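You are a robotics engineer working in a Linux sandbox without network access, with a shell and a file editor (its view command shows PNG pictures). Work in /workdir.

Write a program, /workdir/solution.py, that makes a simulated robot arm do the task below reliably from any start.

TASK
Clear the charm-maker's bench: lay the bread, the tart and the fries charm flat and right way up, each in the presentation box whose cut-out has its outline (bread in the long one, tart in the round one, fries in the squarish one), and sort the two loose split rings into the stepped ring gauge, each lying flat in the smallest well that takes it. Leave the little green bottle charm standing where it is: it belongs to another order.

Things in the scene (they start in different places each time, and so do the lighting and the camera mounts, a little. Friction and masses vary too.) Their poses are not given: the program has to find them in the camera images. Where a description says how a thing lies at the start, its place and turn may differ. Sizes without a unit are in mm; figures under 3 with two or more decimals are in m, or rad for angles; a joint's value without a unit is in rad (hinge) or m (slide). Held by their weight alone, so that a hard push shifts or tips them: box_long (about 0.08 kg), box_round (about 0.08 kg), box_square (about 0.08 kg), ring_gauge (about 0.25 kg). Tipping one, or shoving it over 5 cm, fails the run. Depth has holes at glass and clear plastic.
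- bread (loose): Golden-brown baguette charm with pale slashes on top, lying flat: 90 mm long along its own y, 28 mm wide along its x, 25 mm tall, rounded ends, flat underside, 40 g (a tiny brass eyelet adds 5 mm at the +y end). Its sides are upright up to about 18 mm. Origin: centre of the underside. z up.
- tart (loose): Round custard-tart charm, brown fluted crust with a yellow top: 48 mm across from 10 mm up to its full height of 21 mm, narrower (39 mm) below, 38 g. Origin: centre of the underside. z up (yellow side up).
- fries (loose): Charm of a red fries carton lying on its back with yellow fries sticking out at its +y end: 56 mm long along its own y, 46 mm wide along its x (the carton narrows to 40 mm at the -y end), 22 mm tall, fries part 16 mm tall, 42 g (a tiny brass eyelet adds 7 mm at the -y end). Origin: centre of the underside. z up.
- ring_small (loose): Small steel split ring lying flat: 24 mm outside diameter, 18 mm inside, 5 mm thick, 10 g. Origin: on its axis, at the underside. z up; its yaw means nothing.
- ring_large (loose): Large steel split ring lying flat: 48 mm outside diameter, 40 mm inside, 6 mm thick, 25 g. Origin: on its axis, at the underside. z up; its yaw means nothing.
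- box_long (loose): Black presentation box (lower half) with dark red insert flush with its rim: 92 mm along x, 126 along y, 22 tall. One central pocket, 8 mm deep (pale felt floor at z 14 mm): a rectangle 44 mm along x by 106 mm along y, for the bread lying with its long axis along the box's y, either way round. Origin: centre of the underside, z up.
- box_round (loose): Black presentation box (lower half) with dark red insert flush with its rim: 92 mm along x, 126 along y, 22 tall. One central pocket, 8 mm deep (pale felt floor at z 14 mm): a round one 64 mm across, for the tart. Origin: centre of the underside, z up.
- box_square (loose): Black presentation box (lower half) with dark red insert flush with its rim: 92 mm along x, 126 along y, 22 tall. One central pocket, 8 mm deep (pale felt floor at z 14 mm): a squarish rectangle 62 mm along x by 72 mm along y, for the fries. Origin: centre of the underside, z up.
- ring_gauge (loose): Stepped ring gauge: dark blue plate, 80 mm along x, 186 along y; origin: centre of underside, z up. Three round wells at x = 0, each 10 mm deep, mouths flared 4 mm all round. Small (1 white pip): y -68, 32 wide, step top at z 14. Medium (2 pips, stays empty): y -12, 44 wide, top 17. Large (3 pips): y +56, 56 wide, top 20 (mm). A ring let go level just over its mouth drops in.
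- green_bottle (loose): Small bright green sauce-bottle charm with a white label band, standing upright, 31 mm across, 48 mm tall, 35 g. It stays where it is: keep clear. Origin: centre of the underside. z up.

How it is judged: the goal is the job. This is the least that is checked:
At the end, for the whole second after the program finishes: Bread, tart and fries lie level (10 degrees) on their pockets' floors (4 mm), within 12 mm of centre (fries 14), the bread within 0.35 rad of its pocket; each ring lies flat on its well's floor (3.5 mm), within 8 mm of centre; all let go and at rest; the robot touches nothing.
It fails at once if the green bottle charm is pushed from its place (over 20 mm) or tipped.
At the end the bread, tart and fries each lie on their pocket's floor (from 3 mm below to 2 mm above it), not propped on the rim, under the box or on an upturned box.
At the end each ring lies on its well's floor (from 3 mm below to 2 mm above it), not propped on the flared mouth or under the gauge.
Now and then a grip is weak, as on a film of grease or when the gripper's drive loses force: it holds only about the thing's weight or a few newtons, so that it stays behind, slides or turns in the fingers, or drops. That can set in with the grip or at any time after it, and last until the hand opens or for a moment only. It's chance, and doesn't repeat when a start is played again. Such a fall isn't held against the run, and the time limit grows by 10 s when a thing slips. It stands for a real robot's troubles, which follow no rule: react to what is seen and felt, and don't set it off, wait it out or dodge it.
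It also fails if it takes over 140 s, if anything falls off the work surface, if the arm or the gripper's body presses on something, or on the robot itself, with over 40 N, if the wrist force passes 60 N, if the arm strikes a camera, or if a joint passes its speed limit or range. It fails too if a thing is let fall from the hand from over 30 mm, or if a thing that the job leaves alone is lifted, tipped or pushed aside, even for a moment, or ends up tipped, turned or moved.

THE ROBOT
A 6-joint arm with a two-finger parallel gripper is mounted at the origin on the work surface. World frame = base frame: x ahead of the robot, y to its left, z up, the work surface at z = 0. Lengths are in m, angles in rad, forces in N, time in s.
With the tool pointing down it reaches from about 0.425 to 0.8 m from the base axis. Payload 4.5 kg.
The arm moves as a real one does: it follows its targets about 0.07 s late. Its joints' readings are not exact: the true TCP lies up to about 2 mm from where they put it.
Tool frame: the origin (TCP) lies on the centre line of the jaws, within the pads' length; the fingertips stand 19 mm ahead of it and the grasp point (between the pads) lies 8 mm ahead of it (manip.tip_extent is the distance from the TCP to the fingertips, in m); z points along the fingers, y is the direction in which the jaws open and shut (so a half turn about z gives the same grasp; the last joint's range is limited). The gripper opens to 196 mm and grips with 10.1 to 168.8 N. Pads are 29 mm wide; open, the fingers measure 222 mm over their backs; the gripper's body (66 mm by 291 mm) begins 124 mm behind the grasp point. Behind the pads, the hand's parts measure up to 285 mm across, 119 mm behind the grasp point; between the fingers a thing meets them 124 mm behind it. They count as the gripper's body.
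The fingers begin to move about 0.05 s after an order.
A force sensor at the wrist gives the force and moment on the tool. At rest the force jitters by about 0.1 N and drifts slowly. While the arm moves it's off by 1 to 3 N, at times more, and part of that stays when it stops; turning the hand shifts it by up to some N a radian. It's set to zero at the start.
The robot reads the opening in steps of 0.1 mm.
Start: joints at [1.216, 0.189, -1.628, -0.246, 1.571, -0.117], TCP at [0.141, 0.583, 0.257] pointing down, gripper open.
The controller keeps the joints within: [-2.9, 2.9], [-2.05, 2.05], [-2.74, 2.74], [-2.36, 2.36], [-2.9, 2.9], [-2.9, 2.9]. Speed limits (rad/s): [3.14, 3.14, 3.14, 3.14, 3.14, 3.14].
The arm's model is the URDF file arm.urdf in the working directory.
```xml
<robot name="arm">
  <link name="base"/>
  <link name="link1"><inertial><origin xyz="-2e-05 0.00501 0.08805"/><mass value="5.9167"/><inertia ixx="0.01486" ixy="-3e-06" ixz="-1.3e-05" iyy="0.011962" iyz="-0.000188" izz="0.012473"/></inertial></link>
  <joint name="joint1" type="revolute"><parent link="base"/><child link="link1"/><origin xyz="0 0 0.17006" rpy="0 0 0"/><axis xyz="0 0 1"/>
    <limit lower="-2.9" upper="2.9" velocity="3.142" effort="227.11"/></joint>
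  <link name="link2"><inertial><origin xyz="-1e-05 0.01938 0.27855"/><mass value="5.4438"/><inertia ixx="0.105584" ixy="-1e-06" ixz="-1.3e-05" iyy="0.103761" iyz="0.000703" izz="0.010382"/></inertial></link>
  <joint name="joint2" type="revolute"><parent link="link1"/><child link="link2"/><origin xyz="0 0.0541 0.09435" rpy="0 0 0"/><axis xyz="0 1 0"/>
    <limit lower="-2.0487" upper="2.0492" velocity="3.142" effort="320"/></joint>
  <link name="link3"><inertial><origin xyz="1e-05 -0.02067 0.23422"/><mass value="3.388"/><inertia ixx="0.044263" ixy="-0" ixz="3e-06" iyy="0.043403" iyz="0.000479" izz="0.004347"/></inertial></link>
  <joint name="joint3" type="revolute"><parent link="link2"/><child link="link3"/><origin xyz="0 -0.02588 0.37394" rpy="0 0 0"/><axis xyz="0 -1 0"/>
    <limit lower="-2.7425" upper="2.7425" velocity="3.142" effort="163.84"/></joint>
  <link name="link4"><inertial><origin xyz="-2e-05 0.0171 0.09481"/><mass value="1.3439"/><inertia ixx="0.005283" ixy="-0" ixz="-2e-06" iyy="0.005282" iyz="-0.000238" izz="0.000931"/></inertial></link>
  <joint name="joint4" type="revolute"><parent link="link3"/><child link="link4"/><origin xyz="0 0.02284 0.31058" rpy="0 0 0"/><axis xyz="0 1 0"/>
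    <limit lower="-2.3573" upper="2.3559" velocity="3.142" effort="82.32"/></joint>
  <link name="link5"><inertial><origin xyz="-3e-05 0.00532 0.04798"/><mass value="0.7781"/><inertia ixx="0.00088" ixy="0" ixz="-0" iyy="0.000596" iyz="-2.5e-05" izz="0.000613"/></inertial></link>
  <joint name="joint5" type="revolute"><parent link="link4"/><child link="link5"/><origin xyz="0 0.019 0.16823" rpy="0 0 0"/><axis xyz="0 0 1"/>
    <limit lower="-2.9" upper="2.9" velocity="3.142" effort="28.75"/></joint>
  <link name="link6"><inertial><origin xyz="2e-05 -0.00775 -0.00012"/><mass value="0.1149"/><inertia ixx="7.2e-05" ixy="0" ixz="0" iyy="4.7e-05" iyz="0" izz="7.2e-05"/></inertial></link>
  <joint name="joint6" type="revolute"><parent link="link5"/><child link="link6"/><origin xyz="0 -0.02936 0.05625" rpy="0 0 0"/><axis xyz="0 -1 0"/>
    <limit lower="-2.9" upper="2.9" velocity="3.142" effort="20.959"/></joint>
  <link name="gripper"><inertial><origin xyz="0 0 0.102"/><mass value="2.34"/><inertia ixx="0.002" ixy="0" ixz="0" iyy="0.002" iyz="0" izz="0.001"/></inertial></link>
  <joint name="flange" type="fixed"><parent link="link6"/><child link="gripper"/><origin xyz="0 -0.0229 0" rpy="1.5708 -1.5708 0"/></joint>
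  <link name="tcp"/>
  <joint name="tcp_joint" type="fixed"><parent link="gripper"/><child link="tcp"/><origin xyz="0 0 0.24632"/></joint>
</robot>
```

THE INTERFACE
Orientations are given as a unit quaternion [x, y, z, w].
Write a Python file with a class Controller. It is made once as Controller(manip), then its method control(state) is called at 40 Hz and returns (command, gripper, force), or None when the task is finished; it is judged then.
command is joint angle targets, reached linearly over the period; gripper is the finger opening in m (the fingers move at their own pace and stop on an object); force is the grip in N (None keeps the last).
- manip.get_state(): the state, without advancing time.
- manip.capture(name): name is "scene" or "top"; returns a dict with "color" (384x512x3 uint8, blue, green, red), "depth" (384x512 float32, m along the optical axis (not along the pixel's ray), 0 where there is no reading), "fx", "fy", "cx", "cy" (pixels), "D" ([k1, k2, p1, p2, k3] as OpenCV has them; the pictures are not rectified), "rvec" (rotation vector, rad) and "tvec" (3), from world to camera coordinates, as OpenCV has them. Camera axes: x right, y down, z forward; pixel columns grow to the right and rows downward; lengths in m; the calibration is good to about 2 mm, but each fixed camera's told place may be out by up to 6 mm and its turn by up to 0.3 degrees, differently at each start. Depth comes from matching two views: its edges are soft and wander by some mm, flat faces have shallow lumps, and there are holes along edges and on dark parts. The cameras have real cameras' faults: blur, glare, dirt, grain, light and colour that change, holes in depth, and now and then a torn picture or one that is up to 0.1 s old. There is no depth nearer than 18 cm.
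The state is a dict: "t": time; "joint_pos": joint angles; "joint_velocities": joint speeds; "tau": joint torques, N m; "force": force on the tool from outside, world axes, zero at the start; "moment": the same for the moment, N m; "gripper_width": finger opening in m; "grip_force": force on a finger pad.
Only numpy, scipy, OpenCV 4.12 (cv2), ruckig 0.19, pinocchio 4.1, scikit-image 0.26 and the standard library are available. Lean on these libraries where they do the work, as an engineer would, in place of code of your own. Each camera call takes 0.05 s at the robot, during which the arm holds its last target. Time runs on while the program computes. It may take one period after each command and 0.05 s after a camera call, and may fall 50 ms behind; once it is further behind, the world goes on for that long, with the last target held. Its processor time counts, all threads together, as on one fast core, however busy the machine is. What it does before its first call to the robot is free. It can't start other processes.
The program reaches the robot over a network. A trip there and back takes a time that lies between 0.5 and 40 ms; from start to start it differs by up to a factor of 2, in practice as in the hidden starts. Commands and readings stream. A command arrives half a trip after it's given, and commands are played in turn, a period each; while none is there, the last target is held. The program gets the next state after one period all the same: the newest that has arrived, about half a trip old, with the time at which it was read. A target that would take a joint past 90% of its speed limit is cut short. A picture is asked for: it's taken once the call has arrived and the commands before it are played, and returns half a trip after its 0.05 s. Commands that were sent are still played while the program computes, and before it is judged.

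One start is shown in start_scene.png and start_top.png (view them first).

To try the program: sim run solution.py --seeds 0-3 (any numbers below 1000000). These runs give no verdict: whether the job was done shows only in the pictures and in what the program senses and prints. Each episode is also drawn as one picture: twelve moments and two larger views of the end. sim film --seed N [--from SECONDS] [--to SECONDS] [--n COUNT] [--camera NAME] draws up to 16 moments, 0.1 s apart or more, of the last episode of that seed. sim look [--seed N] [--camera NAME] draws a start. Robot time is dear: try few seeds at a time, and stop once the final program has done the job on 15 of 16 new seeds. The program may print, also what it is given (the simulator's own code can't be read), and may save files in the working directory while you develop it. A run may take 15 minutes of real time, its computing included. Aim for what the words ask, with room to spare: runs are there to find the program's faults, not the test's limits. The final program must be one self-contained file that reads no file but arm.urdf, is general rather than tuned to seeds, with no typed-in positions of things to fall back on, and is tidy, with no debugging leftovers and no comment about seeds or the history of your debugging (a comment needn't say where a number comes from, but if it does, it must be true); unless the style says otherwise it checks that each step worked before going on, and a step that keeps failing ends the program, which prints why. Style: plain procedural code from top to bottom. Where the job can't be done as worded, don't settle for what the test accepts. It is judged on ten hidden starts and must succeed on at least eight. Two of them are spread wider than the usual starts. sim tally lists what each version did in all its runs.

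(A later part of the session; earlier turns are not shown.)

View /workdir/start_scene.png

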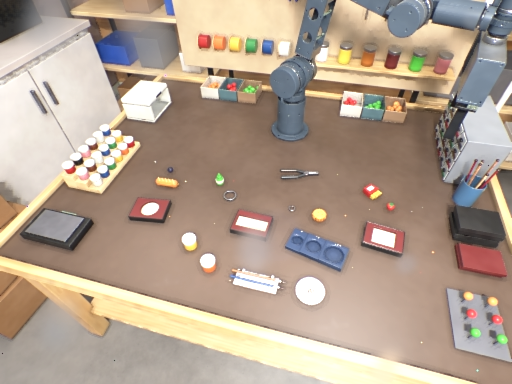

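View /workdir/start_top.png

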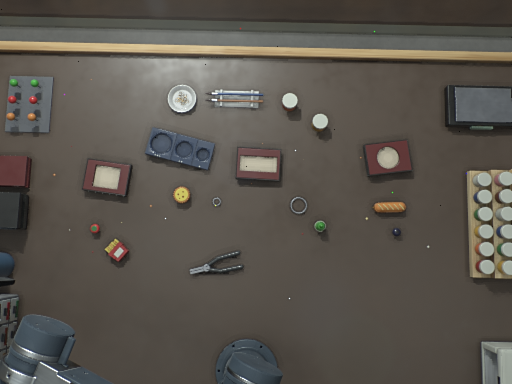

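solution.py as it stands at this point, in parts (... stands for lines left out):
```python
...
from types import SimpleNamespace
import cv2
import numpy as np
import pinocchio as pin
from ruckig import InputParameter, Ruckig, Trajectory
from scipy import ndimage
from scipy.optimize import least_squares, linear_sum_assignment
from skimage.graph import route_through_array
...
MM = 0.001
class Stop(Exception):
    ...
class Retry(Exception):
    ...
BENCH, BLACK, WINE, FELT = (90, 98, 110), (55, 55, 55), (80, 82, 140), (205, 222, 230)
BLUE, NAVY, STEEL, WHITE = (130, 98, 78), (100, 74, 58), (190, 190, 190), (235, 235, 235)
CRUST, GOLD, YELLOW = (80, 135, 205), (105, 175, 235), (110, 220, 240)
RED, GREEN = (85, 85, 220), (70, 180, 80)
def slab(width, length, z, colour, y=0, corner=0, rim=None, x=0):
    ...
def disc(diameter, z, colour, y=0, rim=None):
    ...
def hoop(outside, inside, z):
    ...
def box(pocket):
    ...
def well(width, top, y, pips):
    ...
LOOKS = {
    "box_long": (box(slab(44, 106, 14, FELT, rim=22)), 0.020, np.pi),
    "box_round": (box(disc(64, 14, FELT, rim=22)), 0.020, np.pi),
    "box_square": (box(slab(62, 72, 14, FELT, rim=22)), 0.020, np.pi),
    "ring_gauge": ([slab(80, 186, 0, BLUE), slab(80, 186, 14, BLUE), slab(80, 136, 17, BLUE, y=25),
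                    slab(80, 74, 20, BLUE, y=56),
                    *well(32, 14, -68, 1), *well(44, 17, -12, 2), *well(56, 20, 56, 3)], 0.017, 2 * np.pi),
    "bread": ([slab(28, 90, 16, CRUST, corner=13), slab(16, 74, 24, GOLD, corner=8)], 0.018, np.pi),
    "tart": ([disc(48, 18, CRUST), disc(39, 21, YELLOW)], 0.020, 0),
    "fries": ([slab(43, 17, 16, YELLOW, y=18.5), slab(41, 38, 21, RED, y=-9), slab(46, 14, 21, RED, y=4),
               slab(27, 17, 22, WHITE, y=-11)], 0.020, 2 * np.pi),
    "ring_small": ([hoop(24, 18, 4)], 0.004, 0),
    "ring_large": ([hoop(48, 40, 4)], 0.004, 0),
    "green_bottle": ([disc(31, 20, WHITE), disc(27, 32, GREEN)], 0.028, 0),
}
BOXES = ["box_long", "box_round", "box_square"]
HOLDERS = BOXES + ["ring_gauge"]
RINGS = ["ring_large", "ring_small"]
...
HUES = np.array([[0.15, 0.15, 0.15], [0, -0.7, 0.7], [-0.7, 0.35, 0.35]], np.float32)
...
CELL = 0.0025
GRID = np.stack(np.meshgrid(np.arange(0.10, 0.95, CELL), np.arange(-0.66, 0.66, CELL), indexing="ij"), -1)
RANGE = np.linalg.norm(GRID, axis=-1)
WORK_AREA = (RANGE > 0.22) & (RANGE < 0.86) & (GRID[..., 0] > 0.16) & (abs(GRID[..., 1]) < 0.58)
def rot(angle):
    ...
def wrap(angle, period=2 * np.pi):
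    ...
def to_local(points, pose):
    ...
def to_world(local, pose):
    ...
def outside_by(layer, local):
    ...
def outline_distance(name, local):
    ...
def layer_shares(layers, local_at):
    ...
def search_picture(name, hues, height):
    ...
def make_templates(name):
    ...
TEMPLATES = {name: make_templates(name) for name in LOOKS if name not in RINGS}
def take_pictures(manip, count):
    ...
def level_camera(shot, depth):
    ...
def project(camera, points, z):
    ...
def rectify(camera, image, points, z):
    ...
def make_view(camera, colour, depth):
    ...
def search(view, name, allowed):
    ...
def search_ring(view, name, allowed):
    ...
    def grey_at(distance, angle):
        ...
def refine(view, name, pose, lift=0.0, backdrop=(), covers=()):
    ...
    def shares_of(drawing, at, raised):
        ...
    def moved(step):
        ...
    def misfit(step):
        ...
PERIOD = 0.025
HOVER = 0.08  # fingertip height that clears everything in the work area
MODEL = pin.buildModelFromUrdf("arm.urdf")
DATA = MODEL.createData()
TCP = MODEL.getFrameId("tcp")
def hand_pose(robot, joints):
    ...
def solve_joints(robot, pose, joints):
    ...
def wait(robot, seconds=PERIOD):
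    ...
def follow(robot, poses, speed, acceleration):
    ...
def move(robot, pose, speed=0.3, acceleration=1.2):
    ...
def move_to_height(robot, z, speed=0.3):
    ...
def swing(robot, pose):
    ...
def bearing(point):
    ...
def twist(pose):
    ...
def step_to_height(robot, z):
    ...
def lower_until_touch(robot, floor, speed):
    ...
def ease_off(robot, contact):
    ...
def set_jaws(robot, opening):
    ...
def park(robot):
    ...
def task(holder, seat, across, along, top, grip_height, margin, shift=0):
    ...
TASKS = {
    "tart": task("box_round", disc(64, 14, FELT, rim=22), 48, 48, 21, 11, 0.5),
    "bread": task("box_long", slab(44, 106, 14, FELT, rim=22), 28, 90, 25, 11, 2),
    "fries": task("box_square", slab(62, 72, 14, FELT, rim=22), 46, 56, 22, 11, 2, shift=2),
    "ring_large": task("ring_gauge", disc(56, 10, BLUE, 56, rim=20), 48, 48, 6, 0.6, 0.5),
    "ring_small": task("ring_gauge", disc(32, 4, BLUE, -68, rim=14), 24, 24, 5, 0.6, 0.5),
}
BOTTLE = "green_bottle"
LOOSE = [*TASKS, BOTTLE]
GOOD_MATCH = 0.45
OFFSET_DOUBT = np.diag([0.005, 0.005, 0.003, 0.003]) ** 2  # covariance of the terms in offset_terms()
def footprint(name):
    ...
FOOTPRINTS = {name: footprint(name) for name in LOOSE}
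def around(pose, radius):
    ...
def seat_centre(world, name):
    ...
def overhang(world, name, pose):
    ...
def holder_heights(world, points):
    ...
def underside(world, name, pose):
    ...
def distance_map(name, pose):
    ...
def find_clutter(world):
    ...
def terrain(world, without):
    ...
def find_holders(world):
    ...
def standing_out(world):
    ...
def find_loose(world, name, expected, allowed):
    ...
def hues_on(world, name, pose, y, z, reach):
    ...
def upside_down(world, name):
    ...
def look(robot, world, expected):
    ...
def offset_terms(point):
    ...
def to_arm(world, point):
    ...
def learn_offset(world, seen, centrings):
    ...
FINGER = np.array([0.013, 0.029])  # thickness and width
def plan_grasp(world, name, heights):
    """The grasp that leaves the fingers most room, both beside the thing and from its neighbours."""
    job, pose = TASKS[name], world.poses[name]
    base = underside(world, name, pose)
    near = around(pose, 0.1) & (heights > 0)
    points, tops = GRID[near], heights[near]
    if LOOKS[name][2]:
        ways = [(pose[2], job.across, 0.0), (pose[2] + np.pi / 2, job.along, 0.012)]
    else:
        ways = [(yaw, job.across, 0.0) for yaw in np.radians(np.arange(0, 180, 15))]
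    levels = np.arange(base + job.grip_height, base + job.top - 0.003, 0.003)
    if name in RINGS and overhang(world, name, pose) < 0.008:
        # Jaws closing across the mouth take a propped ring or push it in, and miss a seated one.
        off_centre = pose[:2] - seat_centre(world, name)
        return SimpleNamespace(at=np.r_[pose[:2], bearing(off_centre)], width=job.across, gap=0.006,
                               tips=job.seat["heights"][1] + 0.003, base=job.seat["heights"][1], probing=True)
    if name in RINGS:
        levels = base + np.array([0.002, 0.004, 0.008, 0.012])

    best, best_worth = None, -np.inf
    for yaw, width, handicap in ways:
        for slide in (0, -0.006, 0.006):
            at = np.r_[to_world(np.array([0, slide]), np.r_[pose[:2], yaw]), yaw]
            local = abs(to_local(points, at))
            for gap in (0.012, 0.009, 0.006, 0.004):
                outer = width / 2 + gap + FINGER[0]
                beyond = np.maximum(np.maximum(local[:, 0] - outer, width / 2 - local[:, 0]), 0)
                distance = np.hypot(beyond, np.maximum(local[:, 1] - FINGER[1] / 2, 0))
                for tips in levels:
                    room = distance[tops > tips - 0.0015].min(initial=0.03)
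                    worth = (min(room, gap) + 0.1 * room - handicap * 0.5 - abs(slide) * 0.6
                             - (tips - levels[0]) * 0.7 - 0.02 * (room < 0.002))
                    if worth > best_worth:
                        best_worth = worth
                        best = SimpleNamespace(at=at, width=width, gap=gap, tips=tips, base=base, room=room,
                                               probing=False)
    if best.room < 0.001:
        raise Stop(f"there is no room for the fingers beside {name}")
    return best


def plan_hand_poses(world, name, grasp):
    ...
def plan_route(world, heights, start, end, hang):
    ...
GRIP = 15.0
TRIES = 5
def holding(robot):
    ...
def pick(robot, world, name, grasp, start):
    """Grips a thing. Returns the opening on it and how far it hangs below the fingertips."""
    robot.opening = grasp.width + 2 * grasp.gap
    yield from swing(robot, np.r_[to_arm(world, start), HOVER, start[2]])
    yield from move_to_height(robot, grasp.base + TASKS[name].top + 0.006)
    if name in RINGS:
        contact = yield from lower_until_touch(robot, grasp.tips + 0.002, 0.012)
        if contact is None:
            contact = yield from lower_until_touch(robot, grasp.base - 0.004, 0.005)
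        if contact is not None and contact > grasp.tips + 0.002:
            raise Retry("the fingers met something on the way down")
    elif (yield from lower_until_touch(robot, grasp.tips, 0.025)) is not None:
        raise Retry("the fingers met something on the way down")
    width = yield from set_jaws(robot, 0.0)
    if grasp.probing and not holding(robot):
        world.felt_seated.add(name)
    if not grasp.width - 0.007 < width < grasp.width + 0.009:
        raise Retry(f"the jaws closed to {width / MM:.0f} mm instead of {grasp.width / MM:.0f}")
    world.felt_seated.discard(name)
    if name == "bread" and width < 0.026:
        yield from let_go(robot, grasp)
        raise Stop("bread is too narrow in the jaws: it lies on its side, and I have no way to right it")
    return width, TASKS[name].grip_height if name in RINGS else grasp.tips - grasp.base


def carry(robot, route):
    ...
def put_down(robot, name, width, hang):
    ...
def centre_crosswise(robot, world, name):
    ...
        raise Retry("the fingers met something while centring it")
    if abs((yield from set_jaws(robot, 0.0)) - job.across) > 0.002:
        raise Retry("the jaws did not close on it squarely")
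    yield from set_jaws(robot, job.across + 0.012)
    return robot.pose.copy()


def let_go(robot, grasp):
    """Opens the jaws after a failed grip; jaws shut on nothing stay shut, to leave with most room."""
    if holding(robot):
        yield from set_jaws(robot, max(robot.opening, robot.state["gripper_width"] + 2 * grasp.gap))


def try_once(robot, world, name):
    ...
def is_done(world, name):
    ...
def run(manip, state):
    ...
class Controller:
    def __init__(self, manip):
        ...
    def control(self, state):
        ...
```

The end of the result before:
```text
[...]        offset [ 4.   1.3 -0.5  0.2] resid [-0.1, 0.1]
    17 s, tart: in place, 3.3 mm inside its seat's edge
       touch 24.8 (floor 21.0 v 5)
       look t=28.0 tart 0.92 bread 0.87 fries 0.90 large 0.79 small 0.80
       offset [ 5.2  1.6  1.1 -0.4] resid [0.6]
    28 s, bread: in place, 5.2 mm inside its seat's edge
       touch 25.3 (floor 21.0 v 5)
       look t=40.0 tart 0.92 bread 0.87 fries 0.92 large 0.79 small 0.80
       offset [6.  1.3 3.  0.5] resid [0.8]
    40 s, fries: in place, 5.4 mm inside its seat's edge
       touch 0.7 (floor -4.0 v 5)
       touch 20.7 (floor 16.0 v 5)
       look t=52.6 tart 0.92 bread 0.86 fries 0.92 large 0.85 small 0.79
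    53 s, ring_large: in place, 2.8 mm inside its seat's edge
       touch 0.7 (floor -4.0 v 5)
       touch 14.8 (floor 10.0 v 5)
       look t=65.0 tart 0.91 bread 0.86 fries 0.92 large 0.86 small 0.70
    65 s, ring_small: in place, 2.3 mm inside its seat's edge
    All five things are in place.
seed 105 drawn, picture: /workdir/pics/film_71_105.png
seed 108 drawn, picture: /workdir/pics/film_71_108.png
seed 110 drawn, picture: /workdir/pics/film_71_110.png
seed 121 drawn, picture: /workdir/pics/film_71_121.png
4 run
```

```bash
cd /workdir; python3 - <<'E'
s=open('p_job.py').read()
s=s.replace('''    if holding(robot):
        yield from set_jaws(robot, max(robot.opening, robot.state["gripper_width"] + 2 * grasp.gap))''','''    if robot.opening == 0 and holding(robot):
        yield from set_jaws(robot, robot.state["gripper_width"] + 0.006)''').replace('let_go(robot, grasp)','let_go(robot)')
s=s.replace('for gap in (0.012, 0.009','for gap in (0.016, 0.012, 0.009')
open('p_job.py','w').write(s)
E
cat p_head.py p_see.py p_move.py p_job.py > solution.py; awk 'length>118{print FILENAME": "FNR}' solution.py; cat p_job.py
```

```bash
cd /workdir; cat p_head.py p_see.py p_move.py
```

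```text
solution.py: 592
solution.py: 607
solution.py: 827
# ---------------------------------------------------------------- keeping track of the bench
# Poses of things are (x, y, yaw) as the camera sees them; to_arm() adds the learnt offset.

def task(holder, seat, across, along, top, grip_height, margin, shift=0):
    """Where a thing goes and how it is gripped, in mm.

    It counts as seated when seen at least margin inside its seat; shift makes room for its eyelet.
    """
    return SimpleNamespace(holder=holder, seat=seat, across=across * MM, along=along * MM, top=top * MM,
                           grip_height=grip_height * MM, margin=margin * MM, shift=shift * MM)


# The tart comes first: being round, it can be centred both ways to measure the camera's offset.
# Charms are gripped high enough for the fingertips to stay above a pocket's rim.
TASKS = {
    "tart": task("box_round", disc(64, 14, FELT, rim=22), 48, 48, 21, 11, 0.5),
    "bread": task("box_long", slab(44, 106, 14, FELT, rim=22), 28, 90, 25, 11, 2),
    "fries": task("box_square", slab(62, 72, 14, FELT, rim=22), 46, 56, 22, 11, 2, shift=2),
    "ring_large": task("ring_gauge", disc(56, 10, BLUE, 56, rim=20), 48, 48, 6, 0.6, 0.5),
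    "ring_small": task("ring_gauge", disc(32, 4, BLUE, -68, rim=14), 24, 24, 5, 0.6, 0.5),
}
BOTTLE = "green_bottle"
LOOSE = [*TASKS, BOTTLE]
GOOD_MATCH = 0.45
OFFSET_DOUBT = np.diag([0.005, 0.005, 0.003, 0.003]) ** 2  # covariance of the terms in offset_terms()


def footprint(name):
    points = np.mgrid[-50:51, -50:51].reshape(2, -1).T * MM
    return points[outline_distance(name, points) <= 0]


FOOTPRINTS = {name: footprint(name) for name in LOOSE}


def around(pose, radius):
    return np.linalg.norm(GRID - pose[:2], axis=-1) < radius


def seat_centre(world, name):
    return to_world(TASKS[name].seat["centre"], world.poses[TASKS[name].holder])


def overhang(world, name, pose):
    """How far a thing sticks out of its seat; negative when it is inside with room to spare."""
    job = TASKS[name]
    return outside_by(job.seat, to_local(to_world(FOOTPRINTS[name], pose), world.poses[job.holder])).max()


def holder_heights(world, points):
    heights = np.zeros(points.shape[:-1])
    for name in HOLDERS:
        near = np.linalg.norm(points - world.poses[name][:2], axis=-1) < 0.105
        local, tops = to_local(points[near], world.poses[name]), heights[near]
        for layer in LOOKS[name][0]:
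            tops[outside_by(layer, local) < 0] = layer["heights"][0]
        heights[near] = tops
    return heights


def underside(world, name, pose):
    """The height at which a thing lies, judged by what is under it."""
    if name in TASKS and overhang(world, name, pose) < 0.001:
        return TASKS[name].seat["heights"][0]
    return holder_heights(world, to_world(FOOTPRINTS[name], pose)).mean()


def distance_map(name, pose):
    near = around(pose, 0.12)
    distance = np.ones(near.shape)
    distance[near] = outline_distance(name, to_local(GRID[near], pose))
    return distance


def find_clutter(world):
    """Map of the height of whatever else stands on the bench; low things must also differ in colour."""
    camera = world.view["camera"]
    measured = cv2.GaussianBlur(rectify(camera, world.view["height"], GRID, 0.015), (0, 0), 1)
    hues = rectify(camera, world.view["hues"], GRID, 0.015)
    bench = cv2.resize(ndimage.median_filter(hues[::6, ::6], (9, 9, 1)), hues.shape[1::-1])
    odd = np.linalg.norm(cv2.GaussianBlur(hues - bench, (0, 0), 0.7), axis=-1) > 10
    clutter = np.where((measured > 0.010) | (odd & (measured > 0.005)), measured + 0.005, 0)
    for name, pose in world.poses.items():
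        clutter[distance_map(name, pose) < 0.012] = 0
    return clutter


def terrain(world, without):
    """Map of the height of everything but one thing, with a margin around the bottle."""
    heights = np.maximum(holder_heights(world, GRID), world.clutter)
    for name, job in TASKS.items():
        if name != without:
            covered = distance_map(name, world.poses[name]) < 0.001
            heights[covered] = np.maximum(heights[covered], underside(world, name, world.poses[name]) + job.top)
    heights[distance_map(BOTTLE, world.poses[BOTTLE]) < 0.008] = 0.048
    return heights


def find_holders(world):
    """Finds the boxes and the gauge; which is which, and which way round, go by the best fit."""
    view, allowed, rough = world.view, WORK_AREA.copy(), []
    for name in HOLDERS:
        score, pose = search(view, name, allowed)
        if score < 0.65:
            raise Retry("not all of the boxes and the gauge are to be seen")
        allowed &= ~around(pose, 0.08)
        rough.append(pose)
    fits = [[refine(view, name, pose) for name in BOXES] for pose in rough[:3]]
    for place, kind in zip(*linear_sum_assignment([[misfit for _, misfit in row] for row in fits])):
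        world.poses[BOXES[kind]] = fits[place][kind][0]
    ways = [refine(view, "ring_gauge", rough[3] + [0, 0, turn]) for turn in (0, np.pi)]
    world.poses["ring_gauge"] = min(ways, key=lambda fit: fit[1])[0]


def standing_out(world):
    """Map cells where something rises well above the bench and the holders."""
    measured = rectify(world.view["camera"], world.view["height"], GRID, 0.025)
    return cv2.GaussianBlur(measured, (0, 0), 1) - ndimage.maximum_filter(holder_heights(world, GRID), 5) > 0.008


def find_loose(world, name, expected, allowed):
    """Finds a loose thing: where it is expected or, failing a good match there, anywhere allowed."""
    view, allowed = world.view, allowed & WORK_AREA & (world.clutter < 0.016)
    for other in LOOSE:
        if other != name and other in world.poses:
            allowed &= distance_map(other, world.poses[other]) > (0 if other in RINGS else 0.006)
    seek, score = search_ring if name in RINGS else search, -1.0
    if expected is not None:
        score, pose = seek(view, name, allowed & around(expected, 0.015))
    if score < 0.7:
        best_score, best_pose = seek(view, name, allowed)
        if score < GOOD_MATCH or best_score > score + 0.1:
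            score, pose = best_score, best_pose
    if score < GOOD_MATCH:
        raise Retry(f"{name} is not to be seen")
    backdrop = [(holder, world.poses[holder]) for holder in HOLDERS
                if outline_distance(holder, to_local(pose[:2], world.poses[holder])) < 0.05]
    for _ in range(2):
        pose, _ = refine(view, name, pose, underside(world, name, pose), backdrop)
    world.poses[name] = pose


def hues_on(world, name, pose, y, z, reach):
    """Mean brightness, redness and yellowness of a patch on a thing's own y axis."""
    patch = np.stack(np.meshgrid(*[np.linspace(-reach, reach, 5)] * 2), -1) + [0, y]
    return rectify(world.view["camera"], world.view["hues"], to_world(patch, pose),
                   underside(world, name, pose) + z).mean(axis=(0, 1))


def upside_down(world, name):
    """Whether the tart shows crust in place of custard, or the carton red in place of its label."""
    pose = world.poses[name]
    if name == "tart":
        _, red, yellow = hues_on(world, name, pose, 0, 0.021, 0.010)
        return red > 0.6 * yellow
    if name == "fries":
        return hues_on(world, name, pose, -0.011, 0.022, 0.004)[1] > 0.7 * hues_on(world, name, pose, 0.004, 0.022, 0.003)[1]
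    return False


def look(robot, world, expected):
    """Brings all poses up to date; expected says where moved things should now be."""
    for _ in range(4):
        shot, colour, depth = take_pictures(robot.manip, 6)
        camera = world.view["camera"] if world.view else level_camera(shot, depth)
        world.view = make_view(camera, colour, depth)
        try:
            if any(name not in world.poses for name in HOLDERS):
                find_holders(world)
            raised = standing_out(world)
            for name in TASKS if BOTTLE in world.poses else LOOSE:
                find_loose(world, name, expected.get(name, world.poses.get(name)), WORK_AREA if name in RINGS else raised)
            covers = [(name, world.poses[name]) for name in TASKS]
            for name in HOLDERS:
                world.poses[name], _ = refine(world.view, name, world.poses[name], covers=covers)
            yield from wait(robot)
            return
        except Retry as trouble:
            reason = trouble
            yield from wait(robot, 0.5)
    raise Stop(str(reason))


def offset_terms(point):
    """The camera's offset at a point is linear in a shift, a turn and a change of scale."""
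    x, y = point[0] - 0.55, point[1]
    return np.array([[1, 0, -y, x], [0, 1, x, y]])


def to_arm(world, point):
    return point[:2] + offset_terms(point) @ world.offset


def learn_offset(world, seen, centrings):
    """Kalman update: along the jaws, a thing that they centred lies where the hand was."""
    if len(centrings) == 2:
        world.doubt, world.calibrated = OFFSET_DOUBT, True
    for hand in centrings:
        direction = np.array([np.cos(hand[3]), np.sin(hand[3])])
        terms = direction @ offset_terms(seen)
        surprise = direction @ (hand[:2] - to_arm(world, seen))
        variance = terms @ world.doubt @ terms + 0.001 ** 2
        if surprise ** 2 > 12 * variance:
            world.doubt = OFFSET_DOUBT  # either reading may be wrong: the next one decides
            continue
        gain = world.doubt @ terms / variance
        world.offset = world.offset + gain * surprise
        world.doubt = world.doubt - np.outer(gain, terms @ world.doubt)


# ---------------------------------------------------------------- planning

FINGER = np.array([0.013, 0.029])  # thickness and width


def plan_grasp(world, name, heights):
    """The grasp that leaves the fingers most room, both beside the thing and from its neighbours."""
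    job, pose = TASKS[name], world.poses[name]
    base = underside(world, name, pose)
    near = around(pose, 0.1) & (heights > 0)
    points, tops = GRID[near], heights[near]
    if LOOKS[name][2]:
        ways = [(pose[2], job.across, 0.0), (pose[2] + np.pi / 2, job.along, 0.012)]
    else:
        ways = [(yaw, job.across, 0.0) for yaw in np.radians(np.arange(0, 180, 15))]
    levels = np.arange(base + job.grip_height, base + job.top - 0.003, 0.003)
    if name in RINGS and overhang(world, name, pose) < 0.008:
        # Jaws closing across the mouth take a propped ring or push it in, and miss a seated one.
        off_centre = pose[:2] - seat_centre(world, name)
        return SimpleNamespace(at=np.r_[pose[:2], bearing(off_centre)], width=job.across, gap=0.006,
                               tips=job.seat["heights"][1] + 0.003, base=job.seat["heights"][1], probing=True)
    if name in RINGS:
        levels = base + np.array([0.002, 0.004, 0.008, 0.012])

    best, best_worth = None, -np.inf
    for yaw, width, handicap in ways:
        for slide in (0, -0.006, 0.006):
            at = np.r_[to_world(np.array([0, slide]), np.r_[pose[:2], yaw]), yaw]
            local = abs(to_local(points, at))
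            for gap in (0.016, 0.012, 0.009, 0.006, 0.004):
                outer = width / 2 + gap + FINGER[0]
                beyond = np.maximum(np.maximum(local[:, 0] - outer, width / 2 - local[:, 0]), 0)
                distance = np.hypot(beyond, np.maximum(local[:, 1] - FINGER[1] / 2, 0))
                for tips in levels:
                    room = distance[tops > tips - 0.0015].min(initial=0.03)
                    worth = (min(room, gap) + 0.1 * room - handicap * 0.5 - abs(slide) * 0.6
                             - (tips - levels[0]) * 0.7 - 0.02 * (room < 0.002))
                    if worth > best_worth:
                        best_worth = worth
                        best = SimpleNamespace(at=at, width=width, gap=gap, tips=tips, base=base, room=room,
                                               probing=False)
    if best.room < 0.001:
        raise Stop(f"there is no room for the fingers beside {name}")
    return best


def plan_hand_poses(world, name, grasp):
    """The hand's (x, y, yaw), as the camera sees it, for picking a thing and for seating it."""
    job, pose, holder = TASKS[name], world.poses[name], world.poses[TASKS[name].holder]
    seat = seat_centre(world, name)
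    sweep = bearing(seat) - bearing(pose)
    if name == "tart":
        turn = 0.0  # so that the offset, not yet known, cancels between picking and placing
    else:
        turn = sweep + wrap(holder[2] - (grasp.at[2] if name in RINGS else pose[2]) - sweep, np.pi)
    centre = to_world(np.array([0, job.shift]), np.r_[seat, pose[2] + turn])
    middle = grasp.at[2] + (turn - sweep) / 2 - bearing(pose) + np.pi / 2
    yaw = grasp.at[2] + wrap(middle, np.pi) - middle
    return np.r_[grasp.at[:2], yaw], np.r_[centre + rot(turn) @ (grasp.at[:2] - pose[:2]), yaw + turn]


def plan_route(world, heights, start, end, hang):
    """Hand poses for carrying a thing that hangs below the fingertips, around others where it can."""
    coarse, places = ndimage.maximum_filter(heights, 4)[::4, ::4], GRID[::4, ::4]
    cost = 1 + 8 * ndimage.gaussian_filter(1.0 * (coarse > 0), 2)
    cost += 60 * ndimage.gaussian_filter(1.0 * (coarse > 0.03), 3)
    cost += 100 * np.exp(-(np.linalg.norm(places - world.poses[BOTTLE][:2], axis=-1) / 0.06) ** 2)
    cost += 100 * ((RANGE[::4, ::4] < 0.43) | (RANGE[::4, ::4] > 0.79))
    first, last = (tuple(np.round((p[:2] - GRID[0, 0]) / (4 * CELL)).astype(int)) for p in (start, end))
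    cells, _ = route_through_array(cost, first, last)
    corners = np.vstack([start[:2], places[tuple(np.transpose(cells))][1:-1], end[:2]])
    along = np.r_[0, np.cumsum(np.linalg.norm(np.diff(corners, axis=0), axis=1) + 1e-6)]
    stations = np.linspace(0, along[-1], max(round(along[-1] / 0.004), 30))
    route = np.column_stack([np.interp(stations, along, coordinate) for coordinate in corners.T])
    padded = np.pad(route, ((28, 28), (0, 0)), "reflect", reflect_type="odd")
    route = ndimage.gaussian_filter1d(padded, 7, axis=0)[28:-28]

    rows, cols = np.round((route - GRID[0, 0]) / CELL).astype(int).T
    reach = cv2.getStructuringElement(cv2.MORPH_ELLIPSE, (41, 41))
    below = np.maximum(cv2.dilate(heights, reach)[rows, cols], 0.022)
    z = ndimage.gaussian_filter1d(ndimage.maximum_filter1d(below, 29), 7) + 0.012 + hang
    return np.c_[[to_arm(world, point) for point in route], z, np.linspace(start[2], end[2], len(route))]


# ---------------------------------------------------------------- the job

GRIP = 15.0
TRIES = 5


def holding(robot):
    """Whether anything is between the jaws, however weakly or askew it is held."""
    return robot.state["gripper_width"] > 0.003


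def pick(robot, world, name, grasp, start):
    """Grips a thing. Returns the opening on it and how far it hangs below the fingertips."""
    robot.opening = grasp.width + 2 * grasp.gap
    yield from swing(robot, np.r_[to_arm(world, start), HOVER, start[2]])
    yield from move_to_height(robot, grasp.base + TASKS[name].top + 0.006)
    if name in RINGS:
        contact = yield from lower_until_touch(robot, grasp.tips + 0.002, 0.012)
        if contact is None:
            contact = yield from lower_until_touch(robot, grasp.base - 0.004, 0.005)
        if contact is not None and contact > grasp.tips + 0.002:
            raise Retry("the fingers met something on the way down")
    elif (yield from lower_until_touch(robot, grasp.tips, 0.025)) is not None:
        raise Retry("the fingers met something on the way down")
    width = yield from set_jaws(robot, 0.0)
    if grasp.probing and not holding(robot):
        world.felt_seated.add(name)
    if not grasp.width - 0.007 < width < grasp.width + 0.009:
        raise Retry(f"the jaws closed to {width / MM:.0f} mm instead of {grasp.width / MM:.0f}")
    world.felt_seated.discard(name)
    if name == "bread" and width < 0.026:
        yield from let_go(robot)
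        raise Stop("bread is too narrow in the jaws: it lies on its side, and I have no way to right it")
    return width, TASKS[name].grip_height if name in RINGS else grasp.tips - grasp.base


def carry(robot, route):
    yield from move(robot, route[0], 0.15, 0.8)
    yield from wait(robot, 0.1)
    if not holding(robot):
        raise Retry("it slipped out as it was lifted")
    yield from follow(robot, route, 0.3, 0.8)
    yield from wait(robot, 0.15)
    if not holding(robot):
        raise Retry("it slipped out on the way")


def put_down(robot, name, width, hang):
    """Lowers a charm onto its pocket's floor, or a ring to its well's mouth, and lets go.

    Returns whether it was felt to touch down.
    """
    floor, rim = TASKS[name].seat["heights"]
    expected = max(floor + hang, rim)
    contact = yield from lower_until_touch(robot, expected + 0.003, 0.02)
    if contact is None:
        contact = yield from lower_until_touch(robot, expected - 0.004, 0.005)
    if not holding(robot):
        raise Retry("it slipped out as it was lowered")
    yield from set_jaws(robot, width + 0.012)
    return contact is not None


def centre_crosswise(robot, world, name):
    """Centres a seated round charm with the jaws at right angles to before. Returns the hand's pose."""
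    job = TASKS[name]
    floor = job.seat["heights"][0]
    robot.opening = job.across + 0.028
    yield from move_to_height(robot, floor + job.top + 0.010)
    yaw = robot.pose[3] - np.copysign(np.pi / 2, twist(robot.pose))
    yield from move(robot, np.r_[to_arm(world, seat_centre(world, name)), robot.pose[2], yaw], 0.7, 1.8)
    if (yield from lower_until_touch(robot, floor + job.grip_height + 0.001, 0.025)) is not None:
        raise Retry("the fingers met something while centring it")
    if abs((yield from set_jaws(robot, 0.0)) - job.across) > 0.002:
        raise Retry("the jaws did not close on it squarely")
    yield from set_jaws(robot, job.across + 0.012)
    return robot.pose.copy()


def let_go(robot):
    """Opens the jaws after a failed grip; jaws shut on nothing stay shut, to leave with most room."""
    if robot.opening == 0 and holding(robot):
        yield from set_jaws(robot, robot.state["gripper_width"] + 0.006)


def try_once(robot, world, name):
    """One pick and place, and a look at what came of it."""
    heights = terrain(world, name)
    grasp = plan_grasp(world, name, heights)
    start, end = plan_hand_poses(world, name, grasp)
    expected, centrings = {}, []
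    try:
        width, hang = yield from pick(robot, world, name, grasp, start)
        yield from carry(robot, plan_route(world, heights, start, end, hang))
        expected = {name: end}
        if (yield from put_down(robot, name, width, hang)) and name not in RINGS:
            released = robot.pose.copy()
            centrings = [released, (yield from centre_crosswise(robot, world, name))] if name == "tart" else [released]
    except Retry as trouble:
        print(f"{robot.state['t']:.0f} s, {name}: {trouble}")
        yield from let_go(robot)
    yield from park(robot)
    yield from look(robot, world, expected)
    learn_offset(world, world.poses[name], centrings)
    if upside_down(world, name):
        raise Stop(f"{name} has fallen upside down, and I have no way to turn it over")


def is_done(world, name):
    """A ring close to its well's wall might be propped on the flare, so that one must be felt."""
    sticks_out = overhang(world, name, world.poses[name])
    return world.calibrated and sticks_out < (0.0015 if name in world.felt_seated else -TASKS[name].margin)


def run(manip, state):
    robot = SimpleNamespace(manip=manip, tip_extent=manip.tip_extent, state=state, grip=GRIP,
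                            joints=np.array(state["joint_pos"]), opening=0.07)
    robot.pose = hand_pose(robot, robot.joints)
    world = SimpleNamespace(view=None, poses={}, felt_seated=set(), clutter=np.zeros(RANGE.shape),
                            calibrated=False, offset=np.zeros(4), doubt=OFFSET_DOUBT)
    tries = dict.fromkeys(TASKS, 0)
    try:
        yield from look(robot, world, {})
        world.clutter = find_clutter(world)
        yield from park(robot)
        while pending := [name for name in TASKS if not is_done(world, name)]:
            name = pending[0]
            if tries[name] == TRIES:
                raise Stop(f"{name} is still not in its place after {TRIES} tries")
            tries[name] += 1
            yield from try_once(robot, world, name)
            print(f"{robot.state['t']:.0f} s, {name}: {'in place' if is_done(world, name) else 'not in place'},",
                  f"{-overhang(world, name, world.poses[name]) / MM:.1f} mm inside its seat's edge")
        print("All five things are in place.")
    except Stop as reason:
        print(f"Stopped: {reason}.")
        if robot.pose[2] < HOVER and robot.opening > 0:
            yield from move_to_height(robot, HOVER)


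class Controller:
    def __init__(self, manip):
        self.manip, self.job = manip, None

    def control(self, state):
        try:
            if self.job is None:
                self.job = run(self.manip, state)
                return next(self.job)
            return self.job.send(state)
        except StopIteration:
            return None
```

```text
"""Puts three charms into their boxes and two split rings into the ring gauge.

Things are found in the top camera by template correlation and a fit of their drawings.
The camera's offset from the arm is learnt from things that the jaws have centred, heights
are found by touch, and each placement is checked in a new picture and redone if need be.
The job itself is run(), at the end: a generator that yields one command per period.
"""
from types import SimpleNamespace

import cv2
import numpy as np
import pinocchio as pin
from ruckig import InputParameter, Ruckig, Trajectory
from scipy import ndimage
from scipy.optimize import least_squares, linear_sum_assignment
from skimage.graph import route_through_array

cv2.setNumThreads(1)
MM = 0.001


class Stop(Exception):
    """The job can't go on; the message says why."""


class Retry(Exception):
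    """This try at a thing has failed; the message says how."""


# ---------------------------------------------------------------- what things look like

# Rough colours (blue, green, red), for the search only; the fit finds its own.
BENCH, BLACK, WINE, FELT = (90, 98, 110), (55, 55, 55), (80, 82, 140), (205, 222, 230)
BLUE, NAVY, STEEL, WHITE = (130, 98, 78), (100, 74, 58), (190, 190, 190), (235, 235, 235)
CRUST, GOLD, YELLOW = (80, 135, 205), (105, 175, 235), (110, 220, 240)
RED, GREEN = (85, 85, 220), (70, 180, 80)


def slab(width, length, z, colour, y=0, corner=0, rim=None, x=0):
    """A level rounded rectangle, in mm; one sunk below a rim shows only through that rim."""
    return dict(half=np.array([width, length]) * MM / 2, centre=np.array([x, y]) * MM, corner=corner * MM,
                colour=colour, heights=[z * MM] if rim is None else [z * MM, rim * MM])


def disc(diameter, z, colour, y=0, rim=None):
    return slab(diameter, diameter, z, colour, y, diameter / 2, rim)


def hoop(outside, inside, z):
    return dict(disc(outside, z, STEEL), band=(outside - inside) * MM / 2)


def box(pocket):
    return [slab(92, 126, 0, BLACK), slab(92, 126, 22, BLACK), slab(86, 120, 22, WINE), pocket]


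def well(width, top, y, pips):
    return [disc(width + 8, top, BLUE, y), disc(width + 3, top - 3, NAVY, y), disc(width - 6, top - 10, BLUE, y),
            slab(4, 7 * pips - 3, top, STEEL, y, x=-35)]


# Each thing's layers from back to front, the height at which it is searched for,
# and the turn after which it looks the same (0 for a round thing).
LOOKS = {
    "box_long": (box(slab(44, 106, 14, FELT, rim=22)), 0.020, np.pi),
    "box_round": (box(disc(64, 14, FELT, rim=22)), 0.020, np.pi),
    "box_square": (box(slab(62, 72, 14, FELT, rim=22)), 0.020, np.pi),
    "ring_gauge": ([slab(80, 186, 0, BLUE), slab(80, 186, 14, BLUE), slab(80, 136, 17, BLUE, y=25),
                    slab(80, 74, 20, BLUE, y=56),
                    *well(32, 14, -68, 1), *well(44, 17, -12, 2), *well(56, 20, 56, 3)], 0.017, 2 * np.pi),
    "bread": ([slab(28, 90, 16, CRUST, corner=13), slab(16, 74, 24, GOLD, corner=8)], 0.018, np.pi),
    "tart": ([disc(48, 18, CRUST), disc(39, 21, YELLOW)], 0.020, 0),
    "fries": ([slab(43, 17, 16, YELLOW, y=18.5), slab(41, 38, 21, RED, y=-9), slab(46, 14, 21, RED, y=4),
               slab(27, 17, 22, WHITE, y=-11)], 0.020, 2 * np.pi),
    "ring_small": ([hoop(24, 18, 4)], 0.004, 0),
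    "ring_large": ([hoop(48, 40, 4)], 0.004, 0),
    "green_bottle": ([disc(31, 20, WHITE), disc(27, 32, GREEN)], 0.028, 0),
}
BOXES = ["box_long", "box_round", "box_square"]
HOLDERS = BOXES + ["ring_gauge"]
RINGS = ["ring_large", "ring_small"]

# Brightness counts less than hue, because shadows and glare change it most.
HUES = np.array([[0.15, 0.15, 0.15], [0, -0.7, 0.7], [-0.7, 0.35, 0.35]], np.float32)

# The map of the bench: cell (i, j) lies at GRID[i, j].
CELL = 0.0025
GRID = np.stack(np.meshgrid(np.arange(0.10, 0.95, CELL), np.arange(-0.66, 0.66, CELL), indexing="ij"), -1)
RANGE = np.linalg.norm(GRID, axis=-1)
WORK_AREA = (RANGE > 0.22) & (RANGE < 0.86) & (GRID[..., 0] > 0.16) & (abs(GRID[..., 1]) < 0.58)


def rot(angle):
    return np.array([[np.cos(angle), -np.sin(angle)], [np.sin(angle), np.cos(angle)]])


def wrap(angle, period=2 * np.pi):
    return (angle + period / 2) % period - period / 2


def to_local(points, pose):
    return (points - pose[:2]) @ rot(pose[2])


def to_world(local, pose):
    return pose[:2] + local @ rot(pose[2]).T


def outside_by(layer, local):
    """Signed distance of points, in the thing's own frame, from a layer's edge."""
    d = abs(local - layer["centre"]) - layer["half"] + layer["corner"]
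    dx, dy = d[..., 0], d[..., 1]
    edge = np.hypot(np.maximum(dx, 0), np.maximum(dy, 0)) + np.minimum(np.maximum(dx, dy), 0) - layer["corner"]
    return np.maximum(edge, -edge - layer["band"]) if "band" in layer else edge


def outline_distance(name, local):
    return np.min([outside_by(layer, local) for layer in LOOKS[name][0]], axis=0)


def layer_shares(layers, local_at):
    """How much of each pixel shows the background and each layer; local_at(z) places the pixels."""
    shares, free = [], 1.0
    for layer in reversed(layers):
        distance = np.max([outside_by(layer, local_at(z)) for z in layer["heights"]], axis=0)
        cover = 0.5 - 0.5 * np.tanh(distance / 0.0015)
        shares.append(free * cover)
        free = free * (1 - cover)
    return np.stack([free] + shares[::-1], -1)


def search_picture(name, hues, height):
    """What the search compares, at half the map's resolution; holders are big enough for height alone."""
    return cv2.pyrDown((height if name in HOLDERS else np.dstack([hues, 2500 * height])).astype(np.float32))


def make_templates(name):
    """The thing drawn on the bench at each yaw, as (yaw, picture); bright things also overexposed."""
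    layers, _, period = LOOKS[name]
    colours = np.array([BENCH] + [layer["colour"] for layer in layers])
    heights = np.array([0] + [layer["heights"][0] for layer in layers])
    half = np.max([layer["half"] + abs(layer["centre"]) for layer in layers], axis=0)
    templates = []
    for yaw in np.arange(0, period - 0.01, np.radians(15)) if period else [0.0]:
        cells = np.ceil((abs(rot(yaw)) @ half + 0.006) / (2 * CELL)).astype(int) * 2
        points = np.stack(np.mgrid[-cells[0]:cells[0] + 1, -cells[1]:cells[1] + 1], -1) * CELL
        shares = layer_shares(layers, lambda z: points @ rot(yaw))
        soft_height = cv2.GaussianBlur(shares @ heights, (0, 0), 1.5)
        for exposure in (1.0,) if name in HOLDERS else (1.0, 1.45):
            hues = shares @ np.minimum(exposure * colours, 255) @ HUES.T
            templates.append((yaw, search_picture(name, hues, soft_height)))
    return templates


TEMPLATES = {name: make_templates(name) for name in LOOKS if name not in RINGS}


# ---------------------------------------------------------------- seeing

def take_pictures(manip, count):
    """Merges several top pictures, which removes grain, flicker and torn frames."""
    shots = [manip.capture("top") for _ in range(count)]
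    colours = np.array([shot["color"] for shot in shots], np.float32)
    levels = colours[:, ::4, ::4].mean(axis=(1, 2), keepdims=True)
    colours = np.sort(colours * (np.median(levels, axis=0) / levels), axis=0)
    depths = np.array([shot["depth"] for shot in shots])
    readings = (depths > 0).sum(axis=0)
    depth = np.where(readings > count // 2, depths.sum(axis=0) / np.maximum(readings, 1), np.nan)
    return shots[0], colours[count // 4:count - count // 4].mean(axis=0), depth


def level_camera(shot, depth):
    """The camera's told pose, corrected so that the bench it sees is the plane z = 0."""
    matrix = np.array([[shot["fx"], 0, shot["cx"]], [0, shot["fy"], shot["cy"]], [0, 0, 1]])
    lens = np.asarray(shot["D"], float)
    pixels = np.stack(np.meshgrid(np.arange(depth.shape[1]), np.arange(depth.shape[0])), -1).astype(float)
    flat = cv2.undistortPoints(pixels.reshape(-1, 1, 2), matrix, lens).reshape(pixels.shape)
    rays = np.dstack([flat, np.ones(depth.shape)])
    axes = cv2.Rodrigues(np.asarray(shot["rvec"], float))[0].T
    eye = -axes @ np.ravel(shot["tvec"])

    points = (eye + (rays * depth[..., None]) @ axes.T)[::2, ::2].reshape(-1, 3)
    points = points[(abs(points[:, 0] - 0.5) < 0.38) & (abs(points[:, 1]) < 0.55) & (abs(points[:, 2]) < 0.03)]
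    terms = np.c_[points[:, :2] - eye[:2], np.ones(len(points))]
    plane = np.array([0, 0, np.median(points[:, 2])])
    for limit in (0.010, 0.007, 0.006, 0.006):
        on_bench = abs(points[:, 2] - terms @ plane) < limit
        plane = np.linalg.lstsq(terms[on_bench], points[on_bench, 2], rcond=None)[0]
    axes = cv2.Rodrigues(np.array([-plane[1], plane[0], 0]))[0] @ axes
    # The bench's apparent height is put down half to the camera's place and half to its depth readings.
    bias = plane[2] / 2
    return dict(matrix=matrix, lens=lens, axes=axes, eye=eye - [0, 0, bias], bias=bias, rays=rays @ axes.T)


def project(camera, points, z):
    """Pixels at which points of the level plane z appear."""
    seen = (np.concatenate([points, np.full(points.shape[:-1] + (1,), z)], -1) - camera["eye"]) @ camera["axes"]
    x, y = seen[..., 0] / seen[..., 2], seen[..., 1] / seen[..., 2]
    k1, k2, p1, p2, k3 = camera["lens"]
    r2 = x * x + y * y
    radial = 1 + r2 * (k1 + r2 * (k2 + r2 * k3))
    bent = np.stack([x * radial + 2 * p1 * x * y + p2 * (r2 + 2 * x * x),
                     y * radial + 2 * p2 * x * y + p1 * (r2 + 2 * y * y)], -1)
    return (bent * np.diag(camera["matrix"])[:2] + camera["matrix"][:2, 2]).astype(np.float32)


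def rectify(camera, image, points, z):
    return cv2.remap(image, project(camera, points, z), None, cv2.INTER_LINEAR, borderMode=cv2.BORDER_REPLICATE)


def make_view(camera, colour, depth):
    height = (camera["eye"][2] + camera["rays"][..., 2] * depth - camera["bias"]).astype(np.float32)
    known = np.isfinite(height).astype(np.float32)
    height = cv2.blur(np.nan_to_num(height), (3, 3)) / np.maximum(cv2.blur(known, (3, 3)), 0.01)
    return dict(camera=camera, hues=colour @ HUES.T, height=height)


def search(view, name, allowed):
    """The best match of a thing's templates among the allowed map cells, as (score, pose)."""
    allowed, places = allowed[::2, ::2], GRID[::2, ::2]
    rows, cols = (np.flatnonzero(allowed.any(axis=axis)) for axis in (1, 0))
    if len(rows) == 0:
        return -1.0, np.zeros(3)
    pad = max(max(template.shape[:2]) for _, template in TEMPLATES[name]) // 2
    cells = np.stack(np.mgrid[rows[0] - pad:rows[-1] + pad + 0.1:0.5, cols[0] - pad:cols[-1] + pad + 0.1:0.5], -1)
    both = rectify(view["camera"], np.dstack([view["hues"], view["height"]]), GRID[0, 0] + cells * 2 * CELL,
                   LOOKS[name][1])
    picture = search_picture(name, both[..., :3], both[..., 3])
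    mask = allowed[rows[0]:rows[-1] + 1, cols[0]:cols[-1] + 1].astype(np.uint8)
    best = (-1.0, np.zeros(3))
    for yaw, template in TEMPLATES[name]:
        i, j = pad - template.shape[0] // 2, pad - template.shape[1] // 2
        part = picture[i:picture.shape[0] - i, j:picture.shape[1] - j]
        _, score, _, (col, row) = cv2.minMaxLoc(cv2.matchTemplate(part, template, cv2.TM_CCOEFF_NORMED), mask)
        if score > best[0]:
            best = (score, np.r_[places[rows[0] + row, cols[0] + col], yaw])
    return best


def search_ring(view, name, allowed):
    """The best circle that is brighter than both its sides nearly all the way round, as (score, pose)."""
    wire, level, step = LOOKS[name][0][0], LOOKS[name][1], CELL / 2
    radius = wire["corner"] - wire["band"] / 2
    allowed = allowed & (rectify(view["camera"], view["height"], GRID, level) < 0.032)
    rows, cols = (np.flatnonzero(allowed.any(axis=axis)) for axis in (1, 0))
    if len(rows) == 0:
        return -1.0, np.zeros(3)
    mask = allowed[rows[0]:rows[-1] + 1, cols[0]:cols[-1] + 1].repeat(2, axis=0).repeat(2, axis=1)
    corner, pad = GRID[rows[0], cols[0]], 24
    points = corner + np.stack(np.mgrid[-pad:mask.shape[0] + pad, -pad:mask.shape[1] + pad], -1) * step
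    grey = cv2.remap(view["hues"][..., 0], project(view["camera"], points, level), None, cv2.INTER_CUBIC)

    def grey_at(distance, angle):
        down, right = pad + distance / step * np.array([np.cos(angle), np.sin(angle)])
        return cv2.warpAffine(grey, np.array([[1, 0, -right], [0, 1, -down]]), mask.shape[::-1])

    ridges = [grey_at(radius, a) - np.maximum(grey_at(radius - 0.0045, a), grey_at(radius + 0.0045, a))
              for a in np.linspace(0, 2 * np.pi, 20, endpoint=False)]
    contrast = np.partition(ridges, 4, axis=0)[4].clip(0) * mask
    best = np.unravel_index(np.argmax(contrast), mask.shape)
    return contrast[best] / (contrast[best] + 4.0), np.r_[corner + np.array(best) * step, 0.0]


def refine(view, name, pose, lift=0.0, backdrop=(), covers=()):
    """Fits the thing's layers, in whatever colours suit best, to the pixels around a rough pose.

    lift is the height of its underside; backdrop and covers list the (name, pose) of what may
    lie under it and on it.
    Returns the pose and the share of the picture's contrast that the drawing leaves unexplained.
    """
    layers, level, period = LOOKS[name]
    eye, rays = view["camera"]["eye"], view["camera"]["rays"]
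    u, v = project(view["camera"], pose[:2], level + lift).astype(int)
    window = np.s_[max(v - 45, 0):v + 46, max(u - 45, 0):u + 46]
    slopes = (rays[window][..., :2] / rays[window][..., 2:]).reshape(-1, 2)
    near = outline_distance(name, to_local(eye[:2] + slopes * (level + lift - eye[2]), pose)) < 0.008
    for other, at in covers:
        spots = eye[:2] + slopes * (LOOKS[other][1] + 0.012 - eye[2])
        near &= outline_distance(other, to_local(spots, at)) > 0.004
    slopes, hues = slopes[near], view["hues"][window].reshape(-1, 3)[near]

    def shares_of(drawing, at, raised):
        return layer_shares(drawing, lambda z: to_local(eye[:2] + slopes * (z + raised - eye[2]), at))

    behind = np.hstack([np.ones((len(hues), 1))] + [shares_of(LOOKS[n][0], p, 0)[:, 1:] for n, p in backdrop])
    glare = 50 * (slopes - slopes.mean(axis=0))  # light that grows steadily across the thing

    def moved(step):
        return pose + np.r_[step[:2] * MM, step[2] * 0.02 if period else 0]

    def misfit(step):
        shares = shares_of(layers, moved(step), lift)
        terms = np.hstack([shares[:, :1] * behind, shares[:, 1:], glare])
        colours = np.linalg.solve(terms.T @ terms + 1e-3 * np.eye(terms.shape[1]), terms.T @ hues)
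        return (terms @ colours - hues).ravel()

    start = np.zeros(3 if period else 2)
    fit = least_squares(misfit, start, loss="soft_l1", f_scale=2 * misfit(start).std(), ftol=1e-4, max_nfev=15)
    return moved(fit.x), fit.fun.var() / (hues - hues.mean(axis=0)).var()


# ---------------------------------------------------------------- moving
# A hand pose is (x, y, z, yaw): the point between the fingertips, with the fingers pointing
# down and the jaws opening along yaw.

PERIOD = 0.025
HOVER = 0.08  # fingertip height that clears everything in the work area
MODEL = pin.buildModelFromUrdf("arm.urdf")
DATA = MODEL.createData()
TCP = MODEL.getFrameId("tcp")


def hand_pose(robot, joints):
    pin.framesForwardKinematics(MODEL, DATA, joints)
    frame = DATA.oMf[TCP]
    tips = frame.translation + robot.tip_extent * frame.rotation[:, 2]
    return np.r_[tips, np.arctan2(frame.rotation[1, 1], frame.rotation[0, 1])]


def solve_joints(robot, pose, joints):
    """Joint angles for a hand pose, by Newton steps from nearby ones."""
    c, s = np.cos(pose[3]), np.sin(pose[3])
    goal = pin.SE3(np.array([[-s, c, 0], [c, s, 0], [0, 0, -1.0]]), pose[:3] + [0, 0, robot.tip_extent])
    for _ in range(20):
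        pin.framesForwardKinematics(MODEL, DATA, joints)
        error = pin.log6(DATA.oMf[TCP].actInv(goal)).vector
        if abs(error).max() < 1e-5:
            break
        joints = joints + np.linalg.solve(pin.computeFrameJacobian(MODEL, DATA, joints, TCP), error)
    if abs(error).max() > 1e-4 or np.any(abs(joints) > MODEL.upperPositionLimit - 0.02):
        raise Stop(f"the hand can't reach {pose.round(3)}")
    return joints


def wait(robot, seconds=PERIOD):
    for _ in range(round(seconds / PERIOD)):
        robot.state = yield robot.joints, robot.opening, robot.grip


def follow(robot, poses, speed, acceleration):
    """Moves smoothly along closely spaced hand poses, the first of which is the present one."""
    path = [robot.joints]
    for pose in poses[1:]:
        path.append(solve_joints(robot, pose, path[-1]))
    path = np.array(path)
    # A radian of any joint counts as 0.35 m of path, which keeps the joints within their speed.
    steps = np.maximum(np.linalg.norm(np.diff(poses[:, :3], axis=0), axis=1),
                       0.35 * abs(np.diff(path, axis=0)).max(axis=1))
    along = np.r_[0, np.cumsum(steps)]
    order, timing = InputParameter(1), Trajectory(1)
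    order.current_position, order.target_position = [0.0], [along[-1]]
    order.max_velocity, order.max_acceleration, order.max_jerk = [speed], [acceleration], [8 * acceleration]
    Ruckig(1).calculate(order, timing)
    for t in np.arange(PERIOD, timing.duration + PERIOD, PERIOD):
        done = timing.at_time(min(t, timing.duration))[0][0]
        robot.joints = np.array([np.interp(done, along, angles) for angles in path.T])
        yield from wait(robot)
    robot.joints, robot.pose = path[-1], poses[-1].copy()


def move(robot, pose, speed=0.3, acceleration=1.2):
    yield from follow(robot, np.linspace(robot.pose, pose, 25), speed, acceleration)


def move_to_height(robot, z, speed=0.3):
    yield from move(robot, np.r_[robot.pose[:2], z, robot.pose[3]], speed)


def swing(robot, pose):
    """Moves the empty hand quickly, on an arc about the base."""
    ends = [np.r_[np.hypot(p[0], p[1]), bearing(p), p[2:]] for p in (robot.pose, pose)]
    radius, angle, z, yaw = np.linspace(*ends, 80).T
    yield from follow(robot, np.c_[radius * np.cos(angle), radius * np.sin(angle), z, yaw], 0.7, 1.8)


def bearing(point):
    return np.arctan2(point[1], point[0])


def twist(pose):
    """Roughly the turn of the last joint that a hand pose needs."""
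    return pose[3] - bearing(pose) + np.pi / 2


def step_to_height(robot, z):
    robot.pose[2] = z
    robot.joints = solve_joints(robot, robot.pose, robot.joints)
    yield from wait(robot)


def lower_until_touch(robot, floor, speed):
    """Lowers the hand, at most to the height floor. Returns the height of a contact, or None."""
    yield from wait(robot, 0.15)
    resting, pace = robot.state["force"][2], 0.0
    for _ in range(round(((robot.pose[2] - floor) / speed + 0.15) / PERIOD)):
        pace = min(pace + speed / 3, speed)
        yield from step_to_height(robot, max(robot.pose[2] - pace * PERIOD, floor))
        if robot.state["force"][2] - resting > 4.0:
            contact = hand_pose(robot, robot.state["joint_pos"])[2]
            yield from ease_off(robot, contact)
            return contact
    return None


def ease_off(robot, contact):
    """Raises the hand until it has really left a contact; friction in the joints swallows small steps."""
    for rise in np.arange(0.001, 0.004, 0.0001):
        yield from step_to_height(robot, contact + rise)
        if hand_pose(robot, robot.state["joint_pos"])[2] > contact + 0.0003:
            break
    yield from step_to_height(robot, contact + 0.001)
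    yield from wait(robot, 0.1)


def set_jaws(robot, opening):
    """Orders an opening, waits until the fingers rest and returns the opening that they have."""
    robot.opening = opening
    yield from wait(robot, 0.15)
    widths = []
    while len(widths) < 4 or (np.ptp(widths[-4:]) > 0.0004 and len(widths) < 80):
        yield from wait(robot)
        widths.append(robot.state["gripper_width"])
    return widths[-1]


def park(robot):
    """Takes the arm out of the top camera's view of the work, to the nearer side."""
    if robot.pose[2] < HOVER:
        yield from move_to_height(robot, HOVER)
    angle = np.copysign(1.35, robot.pose[1])
    yaw = robot.pose[3] + angle - bearing(robot.pose)
    yield from swing(robot, np.r_[0.47 * np.cos(angle), 0.47 * np.sin(angle), max(0.2, robot.pose[2]), yaw])
    yield from wait(robot, 0.1)
```

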